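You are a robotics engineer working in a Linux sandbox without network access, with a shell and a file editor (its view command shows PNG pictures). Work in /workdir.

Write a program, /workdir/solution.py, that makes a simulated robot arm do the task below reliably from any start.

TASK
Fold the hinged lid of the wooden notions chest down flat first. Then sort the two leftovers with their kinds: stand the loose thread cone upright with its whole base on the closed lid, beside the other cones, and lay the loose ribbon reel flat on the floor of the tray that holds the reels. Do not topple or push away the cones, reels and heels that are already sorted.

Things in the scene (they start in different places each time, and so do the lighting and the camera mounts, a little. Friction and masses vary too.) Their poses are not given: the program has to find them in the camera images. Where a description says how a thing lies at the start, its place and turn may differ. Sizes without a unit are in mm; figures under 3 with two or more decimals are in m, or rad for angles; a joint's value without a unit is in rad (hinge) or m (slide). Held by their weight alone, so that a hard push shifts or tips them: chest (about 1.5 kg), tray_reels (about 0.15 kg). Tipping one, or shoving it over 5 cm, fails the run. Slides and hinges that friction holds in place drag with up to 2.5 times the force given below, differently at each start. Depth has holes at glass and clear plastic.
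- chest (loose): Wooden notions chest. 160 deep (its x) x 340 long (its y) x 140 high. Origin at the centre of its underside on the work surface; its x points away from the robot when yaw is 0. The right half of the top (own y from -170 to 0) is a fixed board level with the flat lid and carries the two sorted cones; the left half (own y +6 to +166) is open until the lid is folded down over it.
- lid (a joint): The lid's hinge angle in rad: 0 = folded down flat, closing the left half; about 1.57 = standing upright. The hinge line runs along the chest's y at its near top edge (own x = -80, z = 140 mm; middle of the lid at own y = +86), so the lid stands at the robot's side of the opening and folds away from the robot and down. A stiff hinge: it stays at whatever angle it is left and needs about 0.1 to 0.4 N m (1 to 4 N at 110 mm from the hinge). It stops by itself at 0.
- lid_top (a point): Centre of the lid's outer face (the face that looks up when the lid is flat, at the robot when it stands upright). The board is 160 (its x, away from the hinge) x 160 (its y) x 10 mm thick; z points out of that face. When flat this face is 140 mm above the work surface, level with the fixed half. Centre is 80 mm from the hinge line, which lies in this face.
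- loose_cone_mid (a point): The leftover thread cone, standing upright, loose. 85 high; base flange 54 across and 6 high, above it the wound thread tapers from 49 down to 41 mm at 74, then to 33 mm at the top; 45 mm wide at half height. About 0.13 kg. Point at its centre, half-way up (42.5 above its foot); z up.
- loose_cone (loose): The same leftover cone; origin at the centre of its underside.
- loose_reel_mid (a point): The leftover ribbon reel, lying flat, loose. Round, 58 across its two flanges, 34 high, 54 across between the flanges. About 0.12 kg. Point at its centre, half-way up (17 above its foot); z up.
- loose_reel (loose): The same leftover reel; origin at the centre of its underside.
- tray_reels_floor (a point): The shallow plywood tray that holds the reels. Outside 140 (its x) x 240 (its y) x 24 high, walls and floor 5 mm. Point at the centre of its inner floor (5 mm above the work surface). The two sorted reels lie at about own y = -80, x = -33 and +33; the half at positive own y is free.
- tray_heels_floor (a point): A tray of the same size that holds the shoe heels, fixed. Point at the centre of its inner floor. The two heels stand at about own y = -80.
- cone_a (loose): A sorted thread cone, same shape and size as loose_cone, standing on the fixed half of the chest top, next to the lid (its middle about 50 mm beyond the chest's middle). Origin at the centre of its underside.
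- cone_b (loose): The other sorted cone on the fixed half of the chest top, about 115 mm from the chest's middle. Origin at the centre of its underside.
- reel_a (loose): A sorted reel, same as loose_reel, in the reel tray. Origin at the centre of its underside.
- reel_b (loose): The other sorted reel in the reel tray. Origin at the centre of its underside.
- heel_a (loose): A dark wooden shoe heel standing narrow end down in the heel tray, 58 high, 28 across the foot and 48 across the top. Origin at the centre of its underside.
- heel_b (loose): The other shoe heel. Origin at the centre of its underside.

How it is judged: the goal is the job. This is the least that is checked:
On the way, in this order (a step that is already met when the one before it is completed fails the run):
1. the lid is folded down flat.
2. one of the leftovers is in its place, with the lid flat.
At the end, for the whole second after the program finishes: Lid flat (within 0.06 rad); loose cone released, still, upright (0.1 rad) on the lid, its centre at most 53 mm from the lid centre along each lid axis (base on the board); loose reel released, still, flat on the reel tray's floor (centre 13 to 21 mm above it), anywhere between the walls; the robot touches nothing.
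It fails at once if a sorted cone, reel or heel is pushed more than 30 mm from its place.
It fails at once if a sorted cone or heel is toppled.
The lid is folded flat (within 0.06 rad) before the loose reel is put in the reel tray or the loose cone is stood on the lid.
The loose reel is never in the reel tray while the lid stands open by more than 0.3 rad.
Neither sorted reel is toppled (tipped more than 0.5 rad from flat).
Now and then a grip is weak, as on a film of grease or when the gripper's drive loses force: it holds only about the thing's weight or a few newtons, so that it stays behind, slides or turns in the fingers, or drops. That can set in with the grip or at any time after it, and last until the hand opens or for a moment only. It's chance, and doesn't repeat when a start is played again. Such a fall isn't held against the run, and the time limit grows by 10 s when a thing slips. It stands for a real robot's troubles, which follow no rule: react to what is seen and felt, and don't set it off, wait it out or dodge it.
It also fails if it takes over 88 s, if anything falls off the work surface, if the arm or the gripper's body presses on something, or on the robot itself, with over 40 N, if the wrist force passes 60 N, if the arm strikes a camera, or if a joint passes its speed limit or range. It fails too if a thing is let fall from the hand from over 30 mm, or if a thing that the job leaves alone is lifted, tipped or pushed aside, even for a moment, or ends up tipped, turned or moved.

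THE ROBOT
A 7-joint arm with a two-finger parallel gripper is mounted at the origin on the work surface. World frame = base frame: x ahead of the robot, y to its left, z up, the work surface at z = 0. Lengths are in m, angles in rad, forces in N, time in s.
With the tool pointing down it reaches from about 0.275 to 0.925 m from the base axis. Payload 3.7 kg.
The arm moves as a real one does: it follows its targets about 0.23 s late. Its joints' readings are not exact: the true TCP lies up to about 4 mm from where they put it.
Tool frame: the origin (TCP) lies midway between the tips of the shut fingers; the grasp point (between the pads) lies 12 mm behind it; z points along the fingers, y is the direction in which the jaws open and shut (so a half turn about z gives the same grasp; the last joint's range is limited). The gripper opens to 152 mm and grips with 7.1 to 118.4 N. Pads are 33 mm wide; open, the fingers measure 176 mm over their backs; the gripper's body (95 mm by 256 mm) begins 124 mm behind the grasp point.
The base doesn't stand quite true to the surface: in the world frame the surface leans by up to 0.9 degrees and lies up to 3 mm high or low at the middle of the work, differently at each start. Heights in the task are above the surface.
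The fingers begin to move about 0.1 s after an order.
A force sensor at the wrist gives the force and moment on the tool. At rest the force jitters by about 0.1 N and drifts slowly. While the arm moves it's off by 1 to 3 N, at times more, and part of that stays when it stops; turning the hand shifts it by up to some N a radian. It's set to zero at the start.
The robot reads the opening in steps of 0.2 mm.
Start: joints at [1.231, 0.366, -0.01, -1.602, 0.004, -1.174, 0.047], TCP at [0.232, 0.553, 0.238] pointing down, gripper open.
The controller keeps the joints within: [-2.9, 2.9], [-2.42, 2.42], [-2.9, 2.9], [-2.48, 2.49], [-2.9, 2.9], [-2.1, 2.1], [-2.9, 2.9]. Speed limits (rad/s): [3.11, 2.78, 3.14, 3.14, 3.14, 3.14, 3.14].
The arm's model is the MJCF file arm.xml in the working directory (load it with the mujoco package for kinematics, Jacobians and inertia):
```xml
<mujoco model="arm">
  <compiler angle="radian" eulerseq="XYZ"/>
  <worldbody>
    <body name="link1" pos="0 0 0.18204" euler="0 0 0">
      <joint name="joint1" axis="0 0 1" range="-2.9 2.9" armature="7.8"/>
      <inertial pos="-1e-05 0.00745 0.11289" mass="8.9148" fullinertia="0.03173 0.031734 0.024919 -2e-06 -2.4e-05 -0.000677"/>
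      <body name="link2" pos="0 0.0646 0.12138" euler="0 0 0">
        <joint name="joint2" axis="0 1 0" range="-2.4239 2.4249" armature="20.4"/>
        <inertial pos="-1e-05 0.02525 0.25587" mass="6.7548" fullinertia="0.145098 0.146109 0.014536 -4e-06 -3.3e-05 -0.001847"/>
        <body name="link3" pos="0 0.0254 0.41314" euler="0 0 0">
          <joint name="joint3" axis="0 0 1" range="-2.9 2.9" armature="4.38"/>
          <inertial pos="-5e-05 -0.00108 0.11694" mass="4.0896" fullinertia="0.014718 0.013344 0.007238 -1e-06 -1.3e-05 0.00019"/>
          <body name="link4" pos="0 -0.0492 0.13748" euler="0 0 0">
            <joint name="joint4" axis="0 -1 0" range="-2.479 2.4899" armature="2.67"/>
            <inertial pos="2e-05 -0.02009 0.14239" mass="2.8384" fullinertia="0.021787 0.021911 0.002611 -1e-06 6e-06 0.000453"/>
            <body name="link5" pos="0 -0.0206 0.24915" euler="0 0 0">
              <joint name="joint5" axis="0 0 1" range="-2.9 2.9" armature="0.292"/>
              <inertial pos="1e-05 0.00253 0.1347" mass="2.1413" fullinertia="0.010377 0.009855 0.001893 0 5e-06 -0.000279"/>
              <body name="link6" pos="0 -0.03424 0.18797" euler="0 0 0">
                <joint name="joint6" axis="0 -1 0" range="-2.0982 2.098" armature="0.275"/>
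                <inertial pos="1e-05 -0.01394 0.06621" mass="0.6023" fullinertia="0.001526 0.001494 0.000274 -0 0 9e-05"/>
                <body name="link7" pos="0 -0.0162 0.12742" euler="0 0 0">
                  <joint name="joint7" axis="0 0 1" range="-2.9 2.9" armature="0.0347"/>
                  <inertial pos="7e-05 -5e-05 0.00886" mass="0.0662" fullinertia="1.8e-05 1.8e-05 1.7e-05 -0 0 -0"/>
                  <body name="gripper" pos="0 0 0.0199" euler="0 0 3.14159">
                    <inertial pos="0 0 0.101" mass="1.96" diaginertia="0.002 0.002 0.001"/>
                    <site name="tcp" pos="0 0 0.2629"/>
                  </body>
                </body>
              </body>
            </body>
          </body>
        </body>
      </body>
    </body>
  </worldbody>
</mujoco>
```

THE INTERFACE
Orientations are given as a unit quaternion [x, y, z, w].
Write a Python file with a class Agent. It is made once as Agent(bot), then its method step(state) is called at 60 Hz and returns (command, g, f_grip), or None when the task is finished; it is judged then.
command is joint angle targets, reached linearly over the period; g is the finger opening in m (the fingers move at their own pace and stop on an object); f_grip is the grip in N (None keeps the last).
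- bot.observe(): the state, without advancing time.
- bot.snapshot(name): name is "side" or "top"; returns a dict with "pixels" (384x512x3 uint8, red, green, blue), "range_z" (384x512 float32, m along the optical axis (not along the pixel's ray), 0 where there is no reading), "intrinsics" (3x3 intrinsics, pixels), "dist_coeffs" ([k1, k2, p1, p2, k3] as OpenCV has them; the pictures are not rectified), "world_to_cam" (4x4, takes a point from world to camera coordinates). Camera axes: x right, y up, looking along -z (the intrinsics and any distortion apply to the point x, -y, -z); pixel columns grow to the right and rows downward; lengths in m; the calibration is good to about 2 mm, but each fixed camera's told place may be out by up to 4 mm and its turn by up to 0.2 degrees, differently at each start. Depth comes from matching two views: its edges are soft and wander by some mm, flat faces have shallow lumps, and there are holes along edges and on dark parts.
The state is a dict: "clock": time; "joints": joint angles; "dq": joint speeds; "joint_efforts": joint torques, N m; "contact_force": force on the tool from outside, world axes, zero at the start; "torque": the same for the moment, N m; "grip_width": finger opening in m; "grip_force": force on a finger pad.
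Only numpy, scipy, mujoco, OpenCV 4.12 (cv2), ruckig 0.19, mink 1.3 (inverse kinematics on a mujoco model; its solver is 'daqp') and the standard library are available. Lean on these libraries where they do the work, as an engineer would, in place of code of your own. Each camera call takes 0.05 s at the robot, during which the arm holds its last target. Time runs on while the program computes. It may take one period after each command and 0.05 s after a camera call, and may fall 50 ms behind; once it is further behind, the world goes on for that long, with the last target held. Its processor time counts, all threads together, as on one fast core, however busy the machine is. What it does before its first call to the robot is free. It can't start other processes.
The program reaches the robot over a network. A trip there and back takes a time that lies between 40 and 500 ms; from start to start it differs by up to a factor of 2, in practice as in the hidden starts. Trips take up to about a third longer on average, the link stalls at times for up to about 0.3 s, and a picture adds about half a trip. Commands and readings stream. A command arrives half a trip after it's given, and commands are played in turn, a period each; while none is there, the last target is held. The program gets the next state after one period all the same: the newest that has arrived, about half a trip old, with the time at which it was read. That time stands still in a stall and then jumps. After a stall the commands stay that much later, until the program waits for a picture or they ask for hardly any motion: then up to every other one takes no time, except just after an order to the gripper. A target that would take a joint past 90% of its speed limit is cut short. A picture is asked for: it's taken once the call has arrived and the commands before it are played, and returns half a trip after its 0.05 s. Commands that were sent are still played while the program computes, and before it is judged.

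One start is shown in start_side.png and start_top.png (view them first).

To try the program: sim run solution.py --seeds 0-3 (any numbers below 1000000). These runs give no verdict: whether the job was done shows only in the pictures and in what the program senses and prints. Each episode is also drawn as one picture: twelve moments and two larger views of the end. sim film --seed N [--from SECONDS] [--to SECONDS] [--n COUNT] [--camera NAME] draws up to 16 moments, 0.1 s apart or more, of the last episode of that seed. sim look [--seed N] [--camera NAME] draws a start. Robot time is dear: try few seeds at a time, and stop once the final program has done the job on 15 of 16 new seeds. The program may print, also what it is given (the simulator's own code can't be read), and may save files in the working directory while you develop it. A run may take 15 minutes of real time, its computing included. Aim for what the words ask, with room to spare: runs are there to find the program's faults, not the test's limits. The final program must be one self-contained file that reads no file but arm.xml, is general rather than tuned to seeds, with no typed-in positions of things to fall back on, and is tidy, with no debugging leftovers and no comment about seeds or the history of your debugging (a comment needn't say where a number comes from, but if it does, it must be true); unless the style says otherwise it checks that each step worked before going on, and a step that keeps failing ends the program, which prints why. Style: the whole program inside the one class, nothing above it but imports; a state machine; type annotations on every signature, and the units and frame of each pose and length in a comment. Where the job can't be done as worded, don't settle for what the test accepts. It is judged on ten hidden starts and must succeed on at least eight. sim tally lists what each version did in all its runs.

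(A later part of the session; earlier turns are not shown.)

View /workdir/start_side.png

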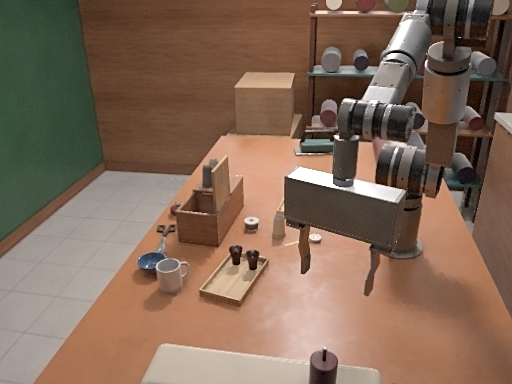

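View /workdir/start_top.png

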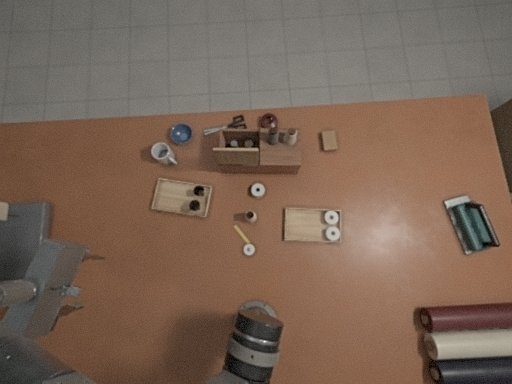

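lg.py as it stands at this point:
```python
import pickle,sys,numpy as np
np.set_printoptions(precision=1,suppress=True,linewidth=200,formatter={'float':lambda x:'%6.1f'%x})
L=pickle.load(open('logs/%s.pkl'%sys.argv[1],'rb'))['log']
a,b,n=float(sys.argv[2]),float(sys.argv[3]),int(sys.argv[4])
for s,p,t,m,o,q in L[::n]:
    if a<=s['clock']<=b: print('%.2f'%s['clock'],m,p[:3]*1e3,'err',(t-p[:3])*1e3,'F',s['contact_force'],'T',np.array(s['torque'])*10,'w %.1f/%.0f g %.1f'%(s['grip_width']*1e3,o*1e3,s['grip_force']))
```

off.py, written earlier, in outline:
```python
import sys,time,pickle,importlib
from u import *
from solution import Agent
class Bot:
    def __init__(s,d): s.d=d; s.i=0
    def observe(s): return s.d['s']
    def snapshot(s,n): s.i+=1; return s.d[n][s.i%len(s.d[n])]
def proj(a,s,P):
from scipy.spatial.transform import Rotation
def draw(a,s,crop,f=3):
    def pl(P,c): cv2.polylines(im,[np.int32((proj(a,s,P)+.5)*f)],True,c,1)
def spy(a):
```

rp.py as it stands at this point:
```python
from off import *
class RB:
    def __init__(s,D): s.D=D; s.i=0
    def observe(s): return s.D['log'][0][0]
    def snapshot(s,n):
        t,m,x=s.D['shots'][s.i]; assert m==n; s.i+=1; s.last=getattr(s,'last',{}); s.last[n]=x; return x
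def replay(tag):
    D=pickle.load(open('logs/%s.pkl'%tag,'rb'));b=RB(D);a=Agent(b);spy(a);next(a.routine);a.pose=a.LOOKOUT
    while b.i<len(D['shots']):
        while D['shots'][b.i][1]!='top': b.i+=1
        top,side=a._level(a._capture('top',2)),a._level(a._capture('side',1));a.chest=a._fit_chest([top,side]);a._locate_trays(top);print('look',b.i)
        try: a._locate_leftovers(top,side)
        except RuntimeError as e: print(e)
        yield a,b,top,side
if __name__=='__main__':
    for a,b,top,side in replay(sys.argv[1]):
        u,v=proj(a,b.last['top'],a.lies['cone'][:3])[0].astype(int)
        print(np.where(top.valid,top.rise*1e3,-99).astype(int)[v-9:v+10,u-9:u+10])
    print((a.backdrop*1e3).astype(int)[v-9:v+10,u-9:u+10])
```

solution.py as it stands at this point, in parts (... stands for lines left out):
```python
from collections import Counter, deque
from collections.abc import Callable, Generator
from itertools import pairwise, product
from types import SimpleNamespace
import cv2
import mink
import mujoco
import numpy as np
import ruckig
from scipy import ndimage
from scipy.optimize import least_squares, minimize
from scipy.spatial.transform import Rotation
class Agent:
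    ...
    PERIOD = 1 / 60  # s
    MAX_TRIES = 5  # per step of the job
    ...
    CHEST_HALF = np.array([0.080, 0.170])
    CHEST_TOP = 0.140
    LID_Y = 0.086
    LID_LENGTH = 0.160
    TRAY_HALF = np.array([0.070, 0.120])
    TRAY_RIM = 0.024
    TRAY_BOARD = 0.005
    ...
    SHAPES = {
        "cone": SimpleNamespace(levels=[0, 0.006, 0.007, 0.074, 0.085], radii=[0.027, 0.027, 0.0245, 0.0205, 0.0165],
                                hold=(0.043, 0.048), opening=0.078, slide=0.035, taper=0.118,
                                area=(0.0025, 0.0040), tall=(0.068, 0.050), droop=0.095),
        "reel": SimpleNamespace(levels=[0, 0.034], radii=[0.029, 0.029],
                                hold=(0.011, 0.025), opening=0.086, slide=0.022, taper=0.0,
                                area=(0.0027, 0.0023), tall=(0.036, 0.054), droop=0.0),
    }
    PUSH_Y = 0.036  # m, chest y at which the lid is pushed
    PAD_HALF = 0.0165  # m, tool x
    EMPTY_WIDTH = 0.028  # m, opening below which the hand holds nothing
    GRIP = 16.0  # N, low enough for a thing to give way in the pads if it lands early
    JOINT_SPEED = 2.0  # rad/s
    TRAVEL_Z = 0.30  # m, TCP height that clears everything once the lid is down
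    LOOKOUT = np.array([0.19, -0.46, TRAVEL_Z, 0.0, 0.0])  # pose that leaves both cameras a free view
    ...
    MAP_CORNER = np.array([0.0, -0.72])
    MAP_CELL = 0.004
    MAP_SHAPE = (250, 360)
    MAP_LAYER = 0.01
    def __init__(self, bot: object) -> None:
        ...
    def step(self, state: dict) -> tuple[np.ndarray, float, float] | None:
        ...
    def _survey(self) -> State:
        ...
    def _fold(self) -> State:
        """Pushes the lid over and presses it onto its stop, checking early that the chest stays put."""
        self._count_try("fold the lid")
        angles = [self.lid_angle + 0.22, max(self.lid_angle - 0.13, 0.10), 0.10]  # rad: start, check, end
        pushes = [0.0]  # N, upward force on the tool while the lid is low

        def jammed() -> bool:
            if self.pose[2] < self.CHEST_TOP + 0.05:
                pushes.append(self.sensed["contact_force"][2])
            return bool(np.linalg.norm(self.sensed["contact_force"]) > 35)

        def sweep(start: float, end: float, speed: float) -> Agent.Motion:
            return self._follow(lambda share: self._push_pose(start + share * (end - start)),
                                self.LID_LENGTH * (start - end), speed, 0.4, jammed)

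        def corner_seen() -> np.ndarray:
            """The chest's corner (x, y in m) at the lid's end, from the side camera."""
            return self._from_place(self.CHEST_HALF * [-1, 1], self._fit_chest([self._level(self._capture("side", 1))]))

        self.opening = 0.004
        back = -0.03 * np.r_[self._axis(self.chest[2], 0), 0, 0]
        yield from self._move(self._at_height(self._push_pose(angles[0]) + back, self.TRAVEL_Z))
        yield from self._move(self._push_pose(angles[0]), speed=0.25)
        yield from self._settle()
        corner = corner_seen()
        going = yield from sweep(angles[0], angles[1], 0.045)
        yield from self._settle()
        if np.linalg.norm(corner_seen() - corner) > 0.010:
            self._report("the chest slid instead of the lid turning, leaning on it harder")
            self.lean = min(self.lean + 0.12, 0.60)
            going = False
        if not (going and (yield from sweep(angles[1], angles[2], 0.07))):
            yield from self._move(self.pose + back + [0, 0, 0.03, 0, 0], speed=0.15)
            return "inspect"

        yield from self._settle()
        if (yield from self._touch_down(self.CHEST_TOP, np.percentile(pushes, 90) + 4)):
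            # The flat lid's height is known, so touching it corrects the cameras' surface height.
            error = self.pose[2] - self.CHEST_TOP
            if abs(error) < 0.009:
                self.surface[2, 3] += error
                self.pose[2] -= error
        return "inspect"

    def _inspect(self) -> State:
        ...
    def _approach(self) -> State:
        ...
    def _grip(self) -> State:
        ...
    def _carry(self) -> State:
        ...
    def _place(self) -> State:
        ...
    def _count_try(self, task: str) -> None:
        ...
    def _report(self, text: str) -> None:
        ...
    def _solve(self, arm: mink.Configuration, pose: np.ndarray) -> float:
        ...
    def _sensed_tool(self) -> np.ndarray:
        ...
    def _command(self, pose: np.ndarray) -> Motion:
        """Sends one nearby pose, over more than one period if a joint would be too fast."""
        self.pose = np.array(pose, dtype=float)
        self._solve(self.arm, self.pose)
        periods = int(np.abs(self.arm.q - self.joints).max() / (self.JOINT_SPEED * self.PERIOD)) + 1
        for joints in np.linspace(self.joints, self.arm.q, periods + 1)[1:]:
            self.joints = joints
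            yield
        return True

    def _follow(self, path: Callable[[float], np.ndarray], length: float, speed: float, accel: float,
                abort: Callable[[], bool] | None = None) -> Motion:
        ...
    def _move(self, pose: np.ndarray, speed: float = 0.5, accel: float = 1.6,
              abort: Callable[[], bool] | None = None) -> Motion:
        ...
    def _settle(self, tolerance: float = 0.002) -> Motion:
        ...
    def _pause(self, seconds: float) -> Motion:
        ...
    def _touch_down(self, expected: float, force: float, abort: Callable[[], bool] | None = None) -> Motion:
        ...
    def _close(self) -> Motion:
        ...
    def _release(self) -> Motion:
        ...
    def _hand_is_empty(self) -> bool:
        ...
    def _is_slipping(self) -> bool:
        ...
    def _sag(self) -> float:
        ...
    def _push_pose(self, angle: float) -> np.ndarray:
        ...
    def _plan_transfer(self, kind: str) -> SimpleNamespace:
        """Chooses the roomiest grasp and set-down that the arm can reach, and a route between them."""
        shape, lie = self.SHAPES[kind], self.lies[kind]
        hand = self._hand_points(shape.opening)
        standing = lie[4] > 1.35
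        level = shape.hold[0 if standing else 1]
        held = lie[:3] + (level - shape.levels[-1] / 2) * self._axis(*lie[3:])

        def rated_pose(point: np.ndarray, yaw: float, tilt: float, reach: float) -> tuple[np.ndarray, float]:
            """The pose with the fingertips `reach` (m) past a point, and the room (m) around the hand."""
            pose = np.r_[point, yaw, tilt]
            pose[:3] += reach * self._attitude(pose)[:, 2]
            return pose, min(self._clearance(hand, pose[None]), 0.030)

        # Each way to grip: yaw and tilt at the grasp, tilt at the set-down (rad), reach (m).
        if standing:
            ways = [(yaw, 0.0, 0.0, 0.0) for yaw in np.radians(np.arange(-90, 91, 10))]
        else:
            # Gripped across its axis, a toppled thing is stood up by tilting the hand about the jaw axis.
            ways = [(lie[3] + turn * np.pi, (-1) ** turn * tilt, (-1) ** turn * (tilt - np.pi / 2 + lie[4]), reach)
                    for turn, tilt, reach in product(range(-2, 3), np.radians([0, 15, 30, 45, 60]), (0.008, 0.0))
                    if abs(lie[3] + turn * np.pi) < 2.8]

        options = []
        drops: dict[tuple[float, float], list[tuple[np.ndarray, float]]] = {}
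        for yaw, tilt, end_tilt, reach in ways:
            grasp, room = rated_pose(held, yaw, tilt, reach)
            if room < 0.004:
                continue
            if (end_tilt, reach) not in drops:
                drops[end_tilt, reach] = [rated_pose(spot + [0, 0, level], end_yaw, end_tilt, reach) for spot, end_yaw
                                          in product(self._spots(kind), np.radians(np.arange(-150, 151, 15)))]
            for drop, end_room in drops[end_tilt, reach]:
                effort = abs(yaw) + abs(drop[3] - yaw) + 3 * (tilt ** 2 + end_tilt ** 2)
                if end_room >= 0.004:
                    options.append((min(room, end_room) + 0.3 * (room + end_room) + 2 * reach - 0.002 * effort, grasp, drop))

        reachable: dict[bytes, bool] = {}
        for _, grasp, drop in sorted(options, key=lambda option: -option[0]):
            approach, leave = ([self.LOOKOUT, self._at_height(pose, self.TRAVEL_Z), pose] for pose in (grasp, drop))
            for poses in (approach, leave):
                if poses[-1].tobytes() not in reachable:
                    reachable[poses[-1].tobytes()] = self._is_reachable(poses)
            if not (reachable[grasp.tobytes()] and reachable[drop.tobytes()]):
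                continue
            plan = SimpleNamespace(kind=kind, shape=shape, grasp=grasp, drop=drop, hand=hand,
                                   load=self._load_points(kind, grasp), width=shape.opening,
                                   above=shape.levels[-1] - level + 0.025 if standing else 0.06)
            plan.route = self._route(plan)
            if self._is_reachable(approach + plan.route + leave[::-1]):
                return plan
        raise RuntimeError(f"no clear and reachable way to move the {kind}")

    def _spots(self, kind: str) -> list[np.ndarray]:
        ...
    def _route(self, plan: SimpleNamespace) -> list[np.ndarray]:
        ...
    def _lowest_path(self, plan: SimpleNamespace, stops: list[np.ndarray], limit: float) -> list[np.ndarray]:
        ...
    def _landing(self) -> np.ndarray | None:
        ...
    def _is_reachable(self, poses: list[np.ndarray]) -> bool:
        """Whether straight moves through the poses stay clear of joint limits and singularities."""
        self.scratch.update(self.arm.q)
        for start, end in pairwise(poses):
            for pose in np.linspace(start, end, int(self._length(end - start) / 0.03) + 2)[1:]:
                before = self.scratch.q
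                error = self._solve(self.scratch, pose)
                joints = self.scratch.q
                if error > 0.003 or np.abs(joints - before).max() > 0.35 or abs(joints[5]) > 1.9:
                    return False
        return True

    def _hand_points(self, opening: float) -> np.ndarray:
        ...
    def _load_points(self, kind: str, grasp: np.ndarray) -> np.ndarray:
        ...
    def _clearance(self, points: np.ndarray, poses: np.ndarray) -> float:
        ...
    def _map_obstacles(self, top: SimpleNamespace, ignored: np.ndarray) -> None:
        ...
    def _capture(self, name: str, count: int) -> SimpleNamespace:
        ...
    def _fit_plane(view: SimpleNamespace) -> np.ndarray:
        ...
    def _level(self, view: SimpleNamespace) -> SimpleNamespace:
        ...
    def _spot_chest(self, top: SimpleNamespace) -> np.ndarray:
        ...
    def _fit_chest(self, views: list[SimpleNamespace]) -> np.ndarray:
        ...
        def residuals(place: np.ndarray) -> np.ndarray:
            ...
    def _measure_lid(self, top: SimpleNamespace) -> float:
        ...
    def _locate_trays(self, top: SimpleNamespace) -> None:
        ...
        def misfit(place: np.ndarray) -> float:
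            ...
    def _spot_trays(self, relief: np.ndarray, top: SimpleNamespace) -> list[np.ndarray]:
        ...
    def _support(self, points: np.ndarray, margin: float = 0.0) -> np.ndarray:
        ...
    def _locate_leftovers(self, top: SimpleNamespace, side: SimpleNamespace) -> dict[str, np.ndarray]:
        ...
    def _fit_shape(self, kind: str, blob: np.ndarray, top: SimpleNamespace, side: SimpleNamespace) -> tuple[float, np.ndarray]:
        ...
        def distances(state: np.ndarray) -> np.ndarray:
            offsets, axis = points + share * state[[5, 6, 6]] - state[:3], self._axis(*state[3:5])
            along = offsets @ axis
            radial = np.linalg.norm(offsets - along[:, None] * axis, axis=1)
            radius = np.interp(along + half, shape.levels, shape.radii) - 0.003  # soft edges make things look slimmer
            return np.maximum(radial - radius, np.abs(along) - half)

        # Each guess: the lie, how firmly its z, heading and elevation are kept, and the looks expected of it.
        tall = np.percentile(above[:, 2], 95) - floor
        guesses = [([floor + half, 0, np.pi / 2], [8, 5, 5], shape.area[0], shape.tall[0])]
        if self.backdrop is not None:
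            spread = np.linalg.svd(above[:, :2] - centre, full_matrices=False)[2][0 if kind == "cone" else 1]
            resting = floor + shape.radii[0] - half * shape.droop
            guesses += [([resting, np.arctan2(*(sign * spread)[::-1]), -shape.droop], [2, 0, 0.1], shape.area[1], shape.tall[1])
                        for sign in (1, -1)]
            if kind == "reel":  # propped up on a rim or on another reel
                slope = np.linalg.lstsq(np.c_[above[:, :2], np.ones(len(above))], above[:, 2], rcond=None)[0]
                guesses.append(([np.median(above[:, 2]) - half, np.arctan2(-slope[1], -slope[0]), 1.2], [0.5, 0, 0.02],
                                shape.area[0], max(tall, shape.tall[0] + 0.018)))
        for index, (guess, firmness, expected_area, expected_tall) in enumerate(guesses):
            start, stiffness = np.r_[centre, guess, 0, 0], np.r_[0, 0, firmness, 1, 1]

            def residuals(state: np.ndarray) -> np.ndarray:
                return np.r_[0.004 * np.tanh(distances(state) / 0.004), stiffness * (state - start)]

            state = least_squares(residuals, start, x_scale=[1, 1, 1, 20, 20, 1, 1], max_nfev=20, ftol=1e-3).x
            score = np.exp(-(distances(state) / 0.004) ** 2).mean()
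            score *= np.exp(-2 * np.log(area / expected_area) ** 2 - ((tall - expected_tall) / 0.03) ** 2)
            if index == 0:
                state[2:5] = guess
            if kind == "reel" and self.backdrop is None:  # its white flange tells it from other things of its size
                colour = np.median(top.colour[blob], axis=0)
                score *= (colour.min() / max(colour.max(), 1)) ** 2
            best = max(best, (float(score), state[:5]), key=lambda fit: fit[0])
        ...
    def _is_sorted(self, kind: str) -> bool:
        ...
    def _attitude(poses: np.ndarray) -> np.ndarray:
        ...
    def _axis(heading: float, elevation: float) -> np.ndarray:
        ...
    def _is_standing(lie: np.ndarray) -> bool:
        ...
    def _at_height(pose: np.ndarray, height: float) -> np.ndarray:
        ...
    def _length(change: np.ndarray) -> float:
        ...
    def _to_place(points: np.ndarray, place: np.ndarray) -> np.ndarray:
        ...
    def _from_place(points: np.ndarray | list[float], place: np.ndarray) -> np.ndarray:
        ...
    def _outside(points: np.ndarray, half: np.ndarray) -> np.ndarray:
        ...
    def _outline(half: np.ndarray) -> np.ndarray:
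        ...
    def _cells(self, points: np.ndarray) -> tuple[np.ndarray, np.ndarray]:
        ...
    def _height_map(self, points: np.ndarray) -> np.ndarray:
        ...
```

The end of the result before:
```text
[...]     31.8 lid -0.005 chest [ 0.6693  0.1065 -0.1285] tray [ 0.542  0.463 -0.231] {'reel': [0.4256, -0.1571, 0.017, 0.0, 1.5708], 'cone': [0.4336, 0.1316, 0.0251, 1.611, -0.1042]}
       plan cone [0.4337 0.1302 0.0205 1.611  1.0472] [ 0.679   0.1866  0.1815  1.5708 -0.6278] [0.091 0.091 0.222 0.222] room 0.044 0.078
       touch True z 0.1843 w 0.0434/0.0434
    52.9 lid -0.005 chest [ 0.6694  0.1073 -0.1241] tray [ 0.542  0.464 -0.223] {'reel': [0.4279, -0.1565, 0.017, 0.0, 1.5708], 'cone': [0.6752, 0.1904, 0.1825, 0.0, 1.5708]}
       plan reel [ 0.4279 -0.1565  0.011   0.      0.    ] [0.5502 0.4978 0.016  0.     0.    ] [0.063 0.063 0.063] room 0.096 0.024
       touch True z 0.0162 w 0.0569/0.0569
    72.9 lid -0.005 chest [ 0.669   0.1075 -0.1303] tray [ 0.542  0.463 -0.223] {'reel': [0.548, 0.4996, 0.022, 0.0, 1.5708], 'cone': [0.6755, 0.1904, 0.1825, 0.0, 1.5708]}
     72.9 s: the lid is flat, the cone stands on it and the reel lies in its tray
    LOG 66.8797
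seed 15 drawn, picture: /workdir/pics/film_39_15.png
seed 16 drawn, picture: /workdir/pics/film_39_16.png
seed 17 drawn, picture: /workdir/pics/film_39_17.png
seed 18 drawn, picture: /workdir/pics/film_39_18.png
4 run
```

```bash
cd /workdir; sim film --seed 13 --from 33 --to 56.7 --n 12 --camera side; python lg.py 50.2942 60 72 15
```

View /workdir/pics/film_35_13.png

View /workdir/pics/film_35_14.png

```text
picture: /workdir/pics/part_0_13.png
60.17 _carry [ 454.3  -65.4   63.0] err [  -8.2    1.2  -36.6] F [   0.0   -0.6   -1.6] T [  -0.2    0.6   -0.0] w 57.1/0 g 16.0
60.41 _carry [ 451.7  -36.8   63.0] err [  -0.2  -27.1   -8.1] F [  -0.3   -0.2    0.6] T [  -0.3   -0.2   -0.2] w 57.1/0 g 16.0
60.67 _carry [ 444.5   43.4   63.0] err [   9.6  -97.7   -1.1] F [   0.5   -2.4   -1.7] T [  -2.5    0.2   -0.4] w 57.1/0 g 16.0
60.92 _carry [ 436.6  130.5   63.0] err [  16.9 -130.6    1.7] F [   1.4   -1.5   -1.3] T [  -1.3    0.1   -0.1] w 57.1/0 g 16.0
61.16 _carry [ 428.7  217.7   63.0] err [  15.9 -137.7    1.6] F [   0.0   -0.9   -2.4] T [  -0.4   -0.2   -0.2] w 57.1/0 g 16.0
61.40 _carry [ 420.8  304.8   63.0] err [  15.8 -141.0    4.5] F [   1.2   -0.9   -1.5] T [  -0.1    0.2   -0.1] w 57.1/0 g 16.0
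61.66 _carry [ 412.9  391.9   63.0] err [  15.2 -138.2    4.8] F [   0.2   -1.2   -1.3] T [  -0.3    0.1   -0.3] w 57.1/0 g 16.0
61.91 _carry [ 405.7  472.3   63.0] err [  14.6 -140.0    5.1] F [  -0.4    0.4   -1.8] T [  -1.0    0.2   -0.2] w 57.1/0 g 16.0
62.16 _carry [ 403.0  501.3   63.0] err [   9.8  -84.7    5.6] F [  -0.6   -0.7   -0.7] T [   0.2    0.1   -0.1] w 57.1/0 g 16.0
62.42 _carry [ 410.9  500.4   63.0] err [  -5.8  -17.1    4.9] F [  -1.5    1.7   -0.5] T [   2.1    0.3   -0.1] w 57.1/0 g 16.0
62.67 _carry [ 468.9  492.2   63.0] err [ -63.7    6.9    2.3] F [   0.3   -1.1   -0.8] T [  -1.0   -0.1   -0.2] w 57.1/0 g 16.0
62.91 _carry [ 525.0  484.3   63.0] err [ -89.6   15.2    1.4] F [  -0.4    1.0   -1.0] T [   0.0    1.3   -0.1] w 57.1/0 g 16.0
63.17 _place [ 531.8  483.3   62.7] err [ -30.2    6.1    0.3] F [   1.7   -0.5   -1.0] T [  -0.6   -1.8   -0.4] w 57.1/0 g 16.0
63.41 _place [ 531.8  483.3   47.4] err [  -4.5    0.5   15.1] F [   1.2   -0.6   -1.0] T [  -0.6   -0.6   -0.3] w 57.1/0 g 16.0
63.66 _place [ 531.8  483.3   45.0] err [  -1.4   -0.9   12.3] F [  -0.7   -0.7   -0.9] T [  -0.7    0.8   -0.0] w 57.1/0 g 16.0
63.92 _place [ 531.8  483.3   45.0] err [   2.6    1.8    3.2] F [   0.5   -0.1   -0.5] T [   0.2   -0.4   -0.1] w 57.1/0 g 16.0
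64.17 _place [ 531.8  483.3   44.3] err [   1.2   -0.0    1.7] F [   0.9   -0.0   -0.8] T [  -0.4    0.1   -0.2] w 57.1/0 g 16.0
64.41 _place [ 531.8  483.3   42.3] err [   0.9   -0.5    3.2] F [   0.6   -0.1   -0.3] T [  -0.3    0.2   -0.1] w 57.1/0 g 16.0
64.65 _place [ 531.8  483.3   40.5] err [   0.6   -0.8    2.8] F [   0.5   -0.1   -0.7] T [  -0.1   -0.1   -0.1] w 57.1/0 g 16.0
64.92 _place [ 531.8  483.3   38.5] err [   0.5   -0.6    2.9] F [   0.4   -0.6   -0.7] T [  -0.4   -0.4   -0.2] w 57.1/0 g 16.0
65.17 _place [ 531.8  483.3   36.5] err [   0.1    0.0    3.0] F [   0.3   -0.8   -0.5] T [   0.1    0.0   -0.3] w 57.1/0 g 16.0
65.42 _place [ 531.8  483.3   34.5] err [   0.1    0.0    3.1] F [   0.4   -0.2   -0.9] T [  -0.2   -0.2   -0.2] w 57.1/0 g 16.0
65.67 _place [ 531.8  483.3   32.5] err [   0.1   -0.0    3.0] F [   0.8   -0.4   -0.2] T [  -0.1   -0.2   -0.3] w 57.1/0 g 16.0
65.90 _place [ 531.8  483.3   30.5] err [   0.1    0.0    3.2] F [  -0.0   -0.2   -0.6] T [  -0.2   -0.3   -0.2] w 57.1/0 g 16.0
66.17 _place [ 531.8  483.3   28.5] err [   0.1   -0.0    3.1] F [   0.4   -0.2   -0.8] T [  -0.2    0.1    0.0] w 57.1/0 g 16.0
66.42 _place [ 531.8  483.3   26.5] err [   0.1   -0.0    3.1] F [   0.2   -0.2   -0.9] T [  -0.2    0.1   -0.1] w 57.1/0 g 16.0
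66.66 _place [ 531.8  483.3   24.5] err [  -0.2    0.3    3.1] F [   0.1   -0.9   -0.8] T [   0.0    0.1   -0.2] w 57.1/0 g 16.0
66.92 _place [ 531.8  483.3   22.5] err [  -0.2    0.3    3.0] F [   0.5   -0.7   -0.6] T [  -0.2   -0.1   -0.1] w 57.1/0 g 16.0
67.14 _place [ 531.8  483.3   20.5] err [  -0.2    0.2    3.2] F [   0.3   -0.8   -0.6] T [  -0.2   -0.2   -0.1] w 57.1/0 g 16.0
67.42 _place [ 531.8  483.3   19.1] err [  -0.2    0.2    2.5] F [   0.0   -0.1   -0.5] T [  -0.4   -0.3   -0.1] w 57.1/0 g 16.0
67.67 _place [ 531.8  483.3   18.2] err [  -0.2    0.2    1.4] F [  -0.1   -0.6   -0.9] T [   0.1   -0.1   -0.1] w 57.1/0 g 16.0
67.90 _place [ 531.8  483.3   17.1] err [  -0.2    0.2    1.7] F [   0.2   -0.3   -0.9] T [  -0.1   -0.0   -0.1] w 57.1/0 g 16.0
68.16 _place [ 531.8  483.3   16.0] err [  -0.2    0.2    1.8] F [   0.2   -0.8    1.6] T [  -0.8    0.5   -0.1] w 57.1/0 g 16.0
68.38 _place [ 531.8  483.3   15.1] err [   0.1    0.4    1.9] F [  -0.3   -1.7    1.6] T [  -2.2    0.5   -0.2] w 57.1/0 g 16.0
68.67 _place [ 531.8  483.3   14.0] err [  -0.1    0.3    1.4] F [   0.4    0.0    1.8] T [   1.9   -0.4   -0.1] w 56.9/0 g 16.0
68.91 _place [ 531.8  483.3   12.9] err [  -0.1    0.2    1.7] F [   0.1    0.5    1.6] T [   2.1    0.0   -0.2] w 56.8/0 g 16.0
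69.17 _place [ 531.8  483.3   11.8] err [  -0.6   -0.2    1.4] F [  -0.3   -0.1    0.6] T [   0.3    0.1   -0.1] w 56.3/0 g 16.4
69.42 _place [ 531.8  483.3   10.6] err [  -0.2    0.1    1.8] F [   0.2   -1.5    2.2] T [  -2.1    0.6   -0.3] w 56.3/0 g 16.0
69.67 _place [ 531.8  483.3    9.9] err [   0.2    0.4    1.5] F [   0.3   -1.5    2.1] T [  -2.4    0.3   -0.1] w 56.3/0 g 16.0
69.92 _place [ 531.8  483.3    8.7] err [  -0.1    0.2    1.6] F [   0.1    0.5    2.1] T [   1.5   -0.3    0.1] w 56.3/0 g 16.0
70.17 _place [ 531.8  483.3    7.6] err [  -0.1    0.2    1.8] F [   0.1    0.5    1.6] T [   1.6   -0.1    0.0] w 56.3/0 g 16.0
70.42 _place [ 531.8  483.3    6.5] err [  -0.1    0.2    1.8] F [   0.3    0.3    1.5] T [   1.9    0.2   -0.1] w 56.3/0 g 16.0
70.67 _place [ 531.8  483.3    8.0] err [  -0.1    0.2   -0.7] F [  -0.4   -0.0    4.0] T [   1.1    0.3   -0.1] w 56.3/0 g 16.7
70.91 _place [ 531.8  483.3    8.0] err [   0.3   -0.2   -1.1] F [  -0.9    0.7    4.7] T [   4.2    2.4   -0.1] w 56.4/86 g 18.7
71.16 _place [ 531.8  483.3    8.0] err [   0.3   -0.2   -1.2] F [   0.3    0.0    0.7] T [   0.9    0.0   -0.1] w 68.7/86 g 0.0
71.41 _place [ 531.8  483.3   17.5] err [   0.3   -0.3  -10.7] F [   0.2   -0.3    0.3] T [  -0.1   -0.1   -0.2] w 85.9/86 g 0.0
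71.65 _place [ 531.8  483.3   55.0] err [  -0.4   -1.0  -48.2] F [   0.5    0.4   -0.0] T [   0.5   -0.7   -0.2] w 86.0/86 g 0.0
71.92 _inspect [ 531.8  483.3   65.7] err [  -3.1   -3.3  -31.0] F [   0.6   -0.7    1.3] T [   0.1   -0.3   -0.1] w 86.0/86 g 0.0
```

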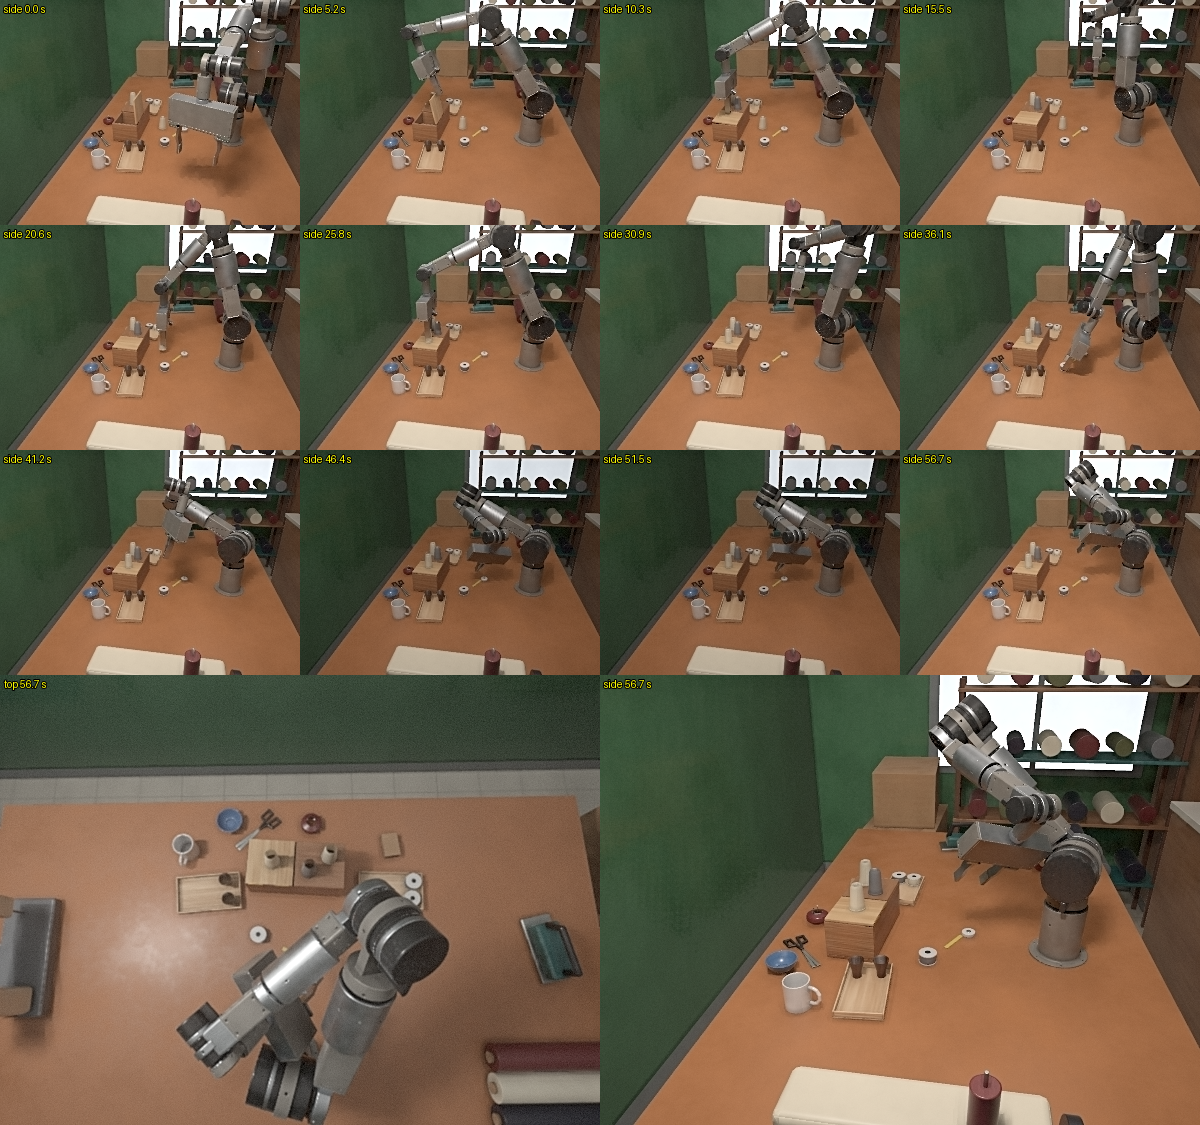

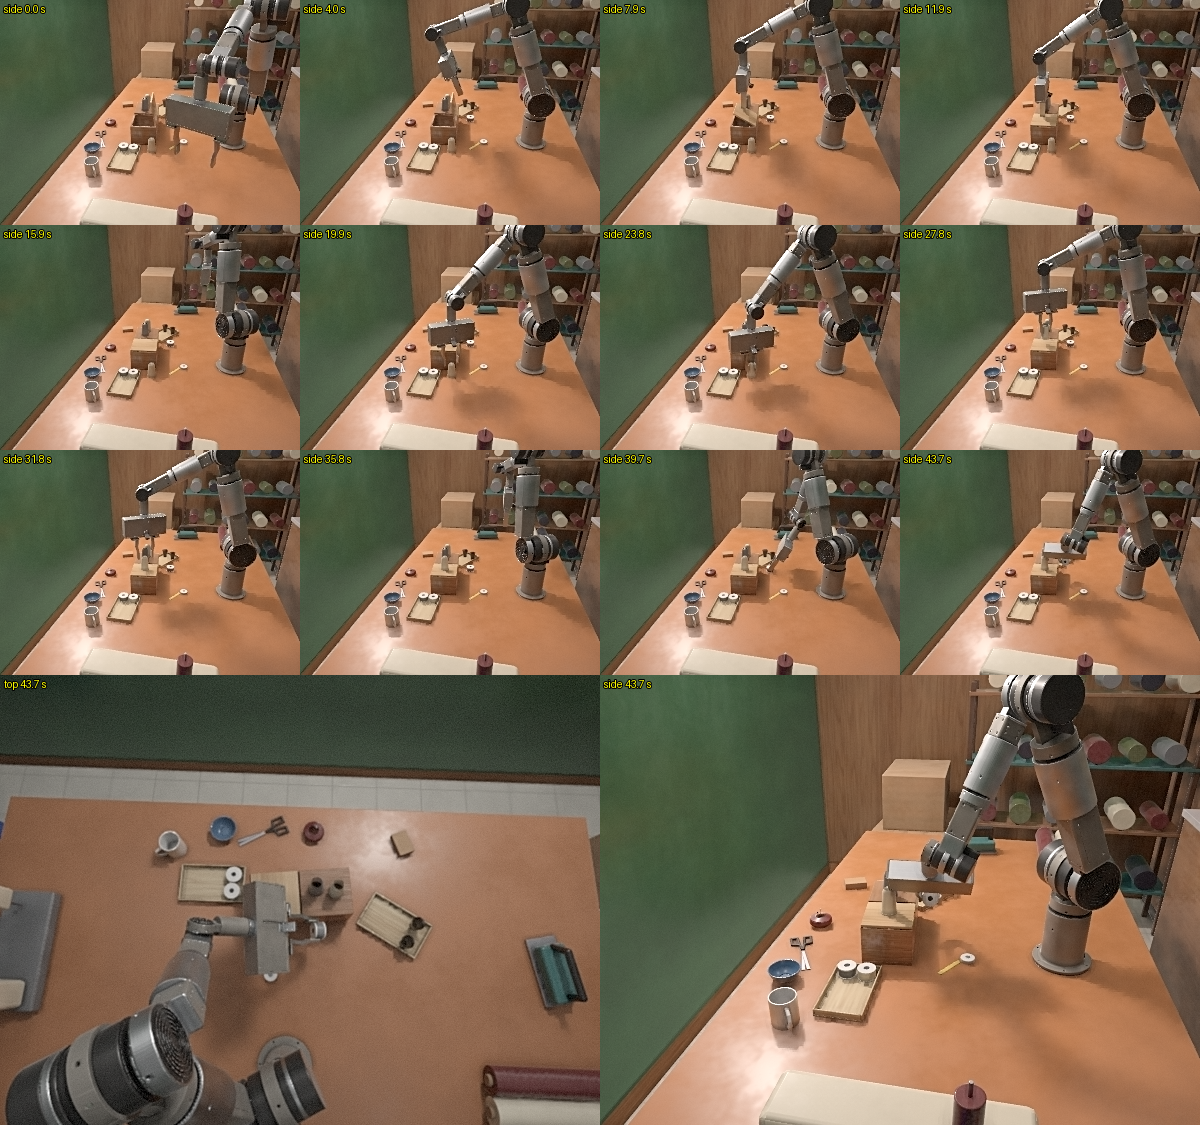

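```bash
cd /workdir; python - <<'E'
s=open('solution.py').read()
def rep(a,b):
    global s
    assert s.count(a)==1,a
    s=s.replace(a,b)
rep("""        pushes = [0.0]  # N, upward force on the tool while the lid is low
""","")
rep("""            if self.pose[2] < self.CHEST_TOP + 0.05:
                pushes.append(self.sensed["contact_force"][2])
""","")
rep("np.percentile(pushes, 90) + 4)):","free + 11)):  # more than the hinge can resist")
rep("""        corner = corner_seen()
""","""        corner, free = corner_seen(), self.sensed["contact_force"][2]
""")
rep("self.lean = min(self.lean + 0.12, 0.60)","self.lean = min(self.lean + 0.12, 0.50)")
rep("""        self._solve(self.arm, self.pose)
        periods""","""        if self._solve(self.arm, self.pose) > 0.02:
            raise RuntimeError(f"the arm cannot reach {self.pose.round(3)}")
        periods""")
rep("""                if error > 0.003 or np.abs(joints - before).max() > 0.35 or abs(joints[5]) > 1.9:
""","""                if error > 0.003 or np.abs(joints - before).max() > 0.35 or abs(joints[2]) > 0.3 or abs(joints[5]) > 1.9:
""")
rep("""[(yaw, 0.0, 0.0, 0.0) for yaw in np.radians(np.arange(-90, 91, 10))]""","""[(yaw, 0.0, 0.0, reach) for yaw, reach in product(np.radians(np.arange(-90, 91, 10)), (0.0, -0.010))]""")
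open('solution.py','w').write(s)
E
cat > t5.py <<'E'
from off import *
d=load(0);a=Agent(Bot(d));next(a.routine);q0=a.arm.q;p0=a.pose.copy()
for lean in(.38,.5):
  for x in(.54,.66,.72,.76):
    out=[]
    for y,yaw,l in((.16,.2,1.35),(.16,-.2,1.7),(-.16,.2,1.6),(0,0,1.57)):
        a.lean=lean;a.chest=np.array([x,y,yaw]);a.lid_angle=l;a.arm.update(q0)
        P=list(np.linspace(p0,a._push_pose(l+.22),60))+[a._push_pose(t) for t in np.linspace(l+.22,0,100)]
        e=[(a._solve(a.arm,p),abs(a.arm.q[5]),abs(a.arm.q[2])) for p in P];out.append(np.max(e,0).round(3))
    print(lean,x,*out)
E
python t5.py
cat > t6.py <<'E'
import glob,pickle,numpy as np
src=open('solution.py').read().replace("            best = max(best,","            self.dbg.append((kind,index,float(score),state[:2]))\n            best = max(best,")
ns={};exec(src,ns);A=ns['Agent']
from rp import RB
for f in sorted(glob.glob('logs/*')):
    D=pickle.load(open(f,'rb'));b=RB(D);a=A(b);a.dbg=[]
    if len(D['shots'])<5: continue
    try:
      next(a.routine);a.pose=a.LOOKOUT;out=[]
      while b.i<len(D['shots']):
        while D['shots'][b.i][1]!='top': b.i+=1
        top,side=a._level(a._capture('top',2)),a._level(a._capture('side',1));a.chest=a._fit_chest([top,side]);a._locate_trays(top);a.dbg=[];a._locate_leftovers(top,side)
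        for k in('cone','reel'):
            r=sorted([x for x in a.dbg if x[0]==k],key=lambda x:-x[2]);w=r[0]
            o=[x for x in r if (x[1]!=w[1] and not(k=='reel' and {x[1],w[1]}=={1,2})) or np.linalg.norm(x[3]-w[3])>.02]
            out.append('%s%d %.2f/%.2f'%(k[0],w[1],w[2],o[0][2] if o else 0))
    except IndexError: pass
    print(f[5:12],' | '.join(out))
E
OMP_NUM_THREADS=1 python t6.py
```

```text
0.38 0.54 [0.    1.633 0.001] [0.    1.447 0.001] [0.    1.524 0.002] [0.    1.592 0.001]
0.38 0.66 [0.    1.784 0.001] [0.    1.574 0.001] [0.    1.658 0.001] [0.    1.732 0.001]
0.38 0.72 [0.    1.904 0.001] [0.    1.67  0.001] [0.    1.761 0.001] [0.    1.842 0.001]
0.38 0.76 [0.    2.019 0.001] [0.    1.753 0.001] [0.    1.85  0.001] [0.    1.941 0.001]
0.5 0.54 [0.    1.763 0.001] [0.    1.569 0.001] [0.    1.638 0.002] [0.    1.715 0.001]
0.5 0.66 [0.    1.954 0.001] [0.    1.732 0.001] [0.    1.807 0.001] [0.    1.894 0.001]
0.5 0.72 [0.016 2.048 0.183] [0.    1.851 0.001] [0.    1.934 0.001] [0.    2.033 0.001]
0.5 0.76 [0.189 2.048 0.241] [0.    1.962 0.001] [0.002 2.048 0.009] [0.029 2.048 0.24 ]
49.4316 c0 0.48/0.02 | r0 0.64/0.04
49.5219 c0 0.60/0.04 | r0 0.61/0.04 | c0 0.57/0.15 | r0 0.73/0.50 | c0 0.59/0.13 | r0 0.70/0.50 | c0 0.57/0.13 | r0 0.63/0.49
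50.0684 c0 0.59/0.01 | r0 0.68/0.04 | c0 0.58/0.15 | r0 0.72/0.52 | c0 0.61/0.16 | r0 0.72/0.54 | c0 0.55/0.17 | r0 0.68/0.51
50.1263 c0 0.52/0.02 | r0 0.62/0.04 | c0 0.56/0.15 | r0 0.69/0.53 | c0 0.55/0.19 | r0 0.71/0.53
50.2942 c0 0.53/0.01 | r0 0.59/0.04 | c2 0.64/0.57 | r0 0.67/0.43 | c2 0.71/0.60 | r0 0.73/0.49 | c0 0.63/0.18 | r0 0.74/0.51 | c0 0.63/0.20 | r0 0.72/0.51
50.3332 c0 0.55/0.02 | r0 0.56/0.04 | c1 0.73/0.66 | r0 0.71/0.50 | c1 0.72/0.66 | r0 0.67/0.50 | c0 0.61/0.22 | r0 0.68/0.48 | c0 0.63/0.17 | r0 0.72/0.51
50.3404 c0 0.55/0.01 | r0 0.61/0.04 | c0 0.53/0.19 | r0 0.67/0.48 | c0 0.57/0.16 | r0 0.66/0.48 | c0 0.57/0.15 | r0 0.72/0.50
50.4346 c0 0.55/0.02 | r0 0.65/0.06 | c0 0.58/0.10 | r0 0.72/0.53 | c0 0.55/0.17 | r0 0.68/0.52 | c0 0.63/0.14 | r0 0.70/0.51 | c0 0.63/0.17 | r0 0.77/0.55
65.7682 c0 0.59/0.01 | r0 0.55/0.05 | c1 0.71/0.62 | r0 0.68/0.51 | c1 0.74/0.62 | r0 0.69/0.51 | c0 0.60/0.14 | r0 0.74/0.53 | c0 0.59/0.11 | r0 0.66/0.49
65.8673 c0 0.55/0.02 | r0 0.58/0.04 | c1 0.72/0.61 | r0 0.72/0.50 | c1 0.75/0.58 | r0 0.67/0.47 | c0 0.57/0.14 | r0 0.66/0.47 | c0 0.57/0.14 | r0 0.68/0.49
65.9976 c0 0.52/0.06 | r0 0.66/0.05 | c0 0.51/0.19 | r0 0.72/0.54 | c0 0.48/0.16 | r0 0.73/0.52 | c0 0.42/0.16 | r0 0.70/0.51
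65.9986 c0 0.59/0.03 | r0 0.63/0.06 | c0 0.62/0.12 | r0 0.61/0.53 | c0 0.59/0.15 | r0 0.77/0.56
66.1591 c0 0.56/0.01 | r0 0.60/0.05 | c0 0.55/0.18 | r0 0.72/0.53 | c0 0.57/0.14 | r1 0.71/0.61 | c0 0.57/0.14 | r2 0.66/0.57 | c0 0.59/0.15 | r0 0.68/0.53
66.1806 c0 0.50/0.01 | r0 0.62/0.06
66.1948 c0 0.56/0.01 | r0 0.61/0.05 | c1 0.71/0.57 | r0 0.70/0.51 | c1 0.70/0.51 | r0 0.73/0.50 | c0 0.59/0.14 | r0 0.73/0.52 | c0 0.60/0.16 | r0 0.76/0.52
66.5214 c0 0.48/0.02 | r0 0.66/0.06
66.5235 c0 0.53/0.02 | r0 0.62/0.05 | c0 0.45/0.06 | r0 0.73/0.50
66.8797 c0 0.54/0.02 | r0 0.66/0.05 | c1 0.74/0.67 | r0 0.71/0.57 | c1 0.76/0.66 | r0 0.73/0.57 | c0 0.62/0.19 | r0 0.73/0.55 | c0 0.64/0.14 | r0 0.76/0.55
67.2186 c0 0.53/0.02 | r0 0.66/0.04 | c0 0.65/0.18 | r0 0.73/0.53 | c0 0.64/0.13 | r0 0.65/0.52
```

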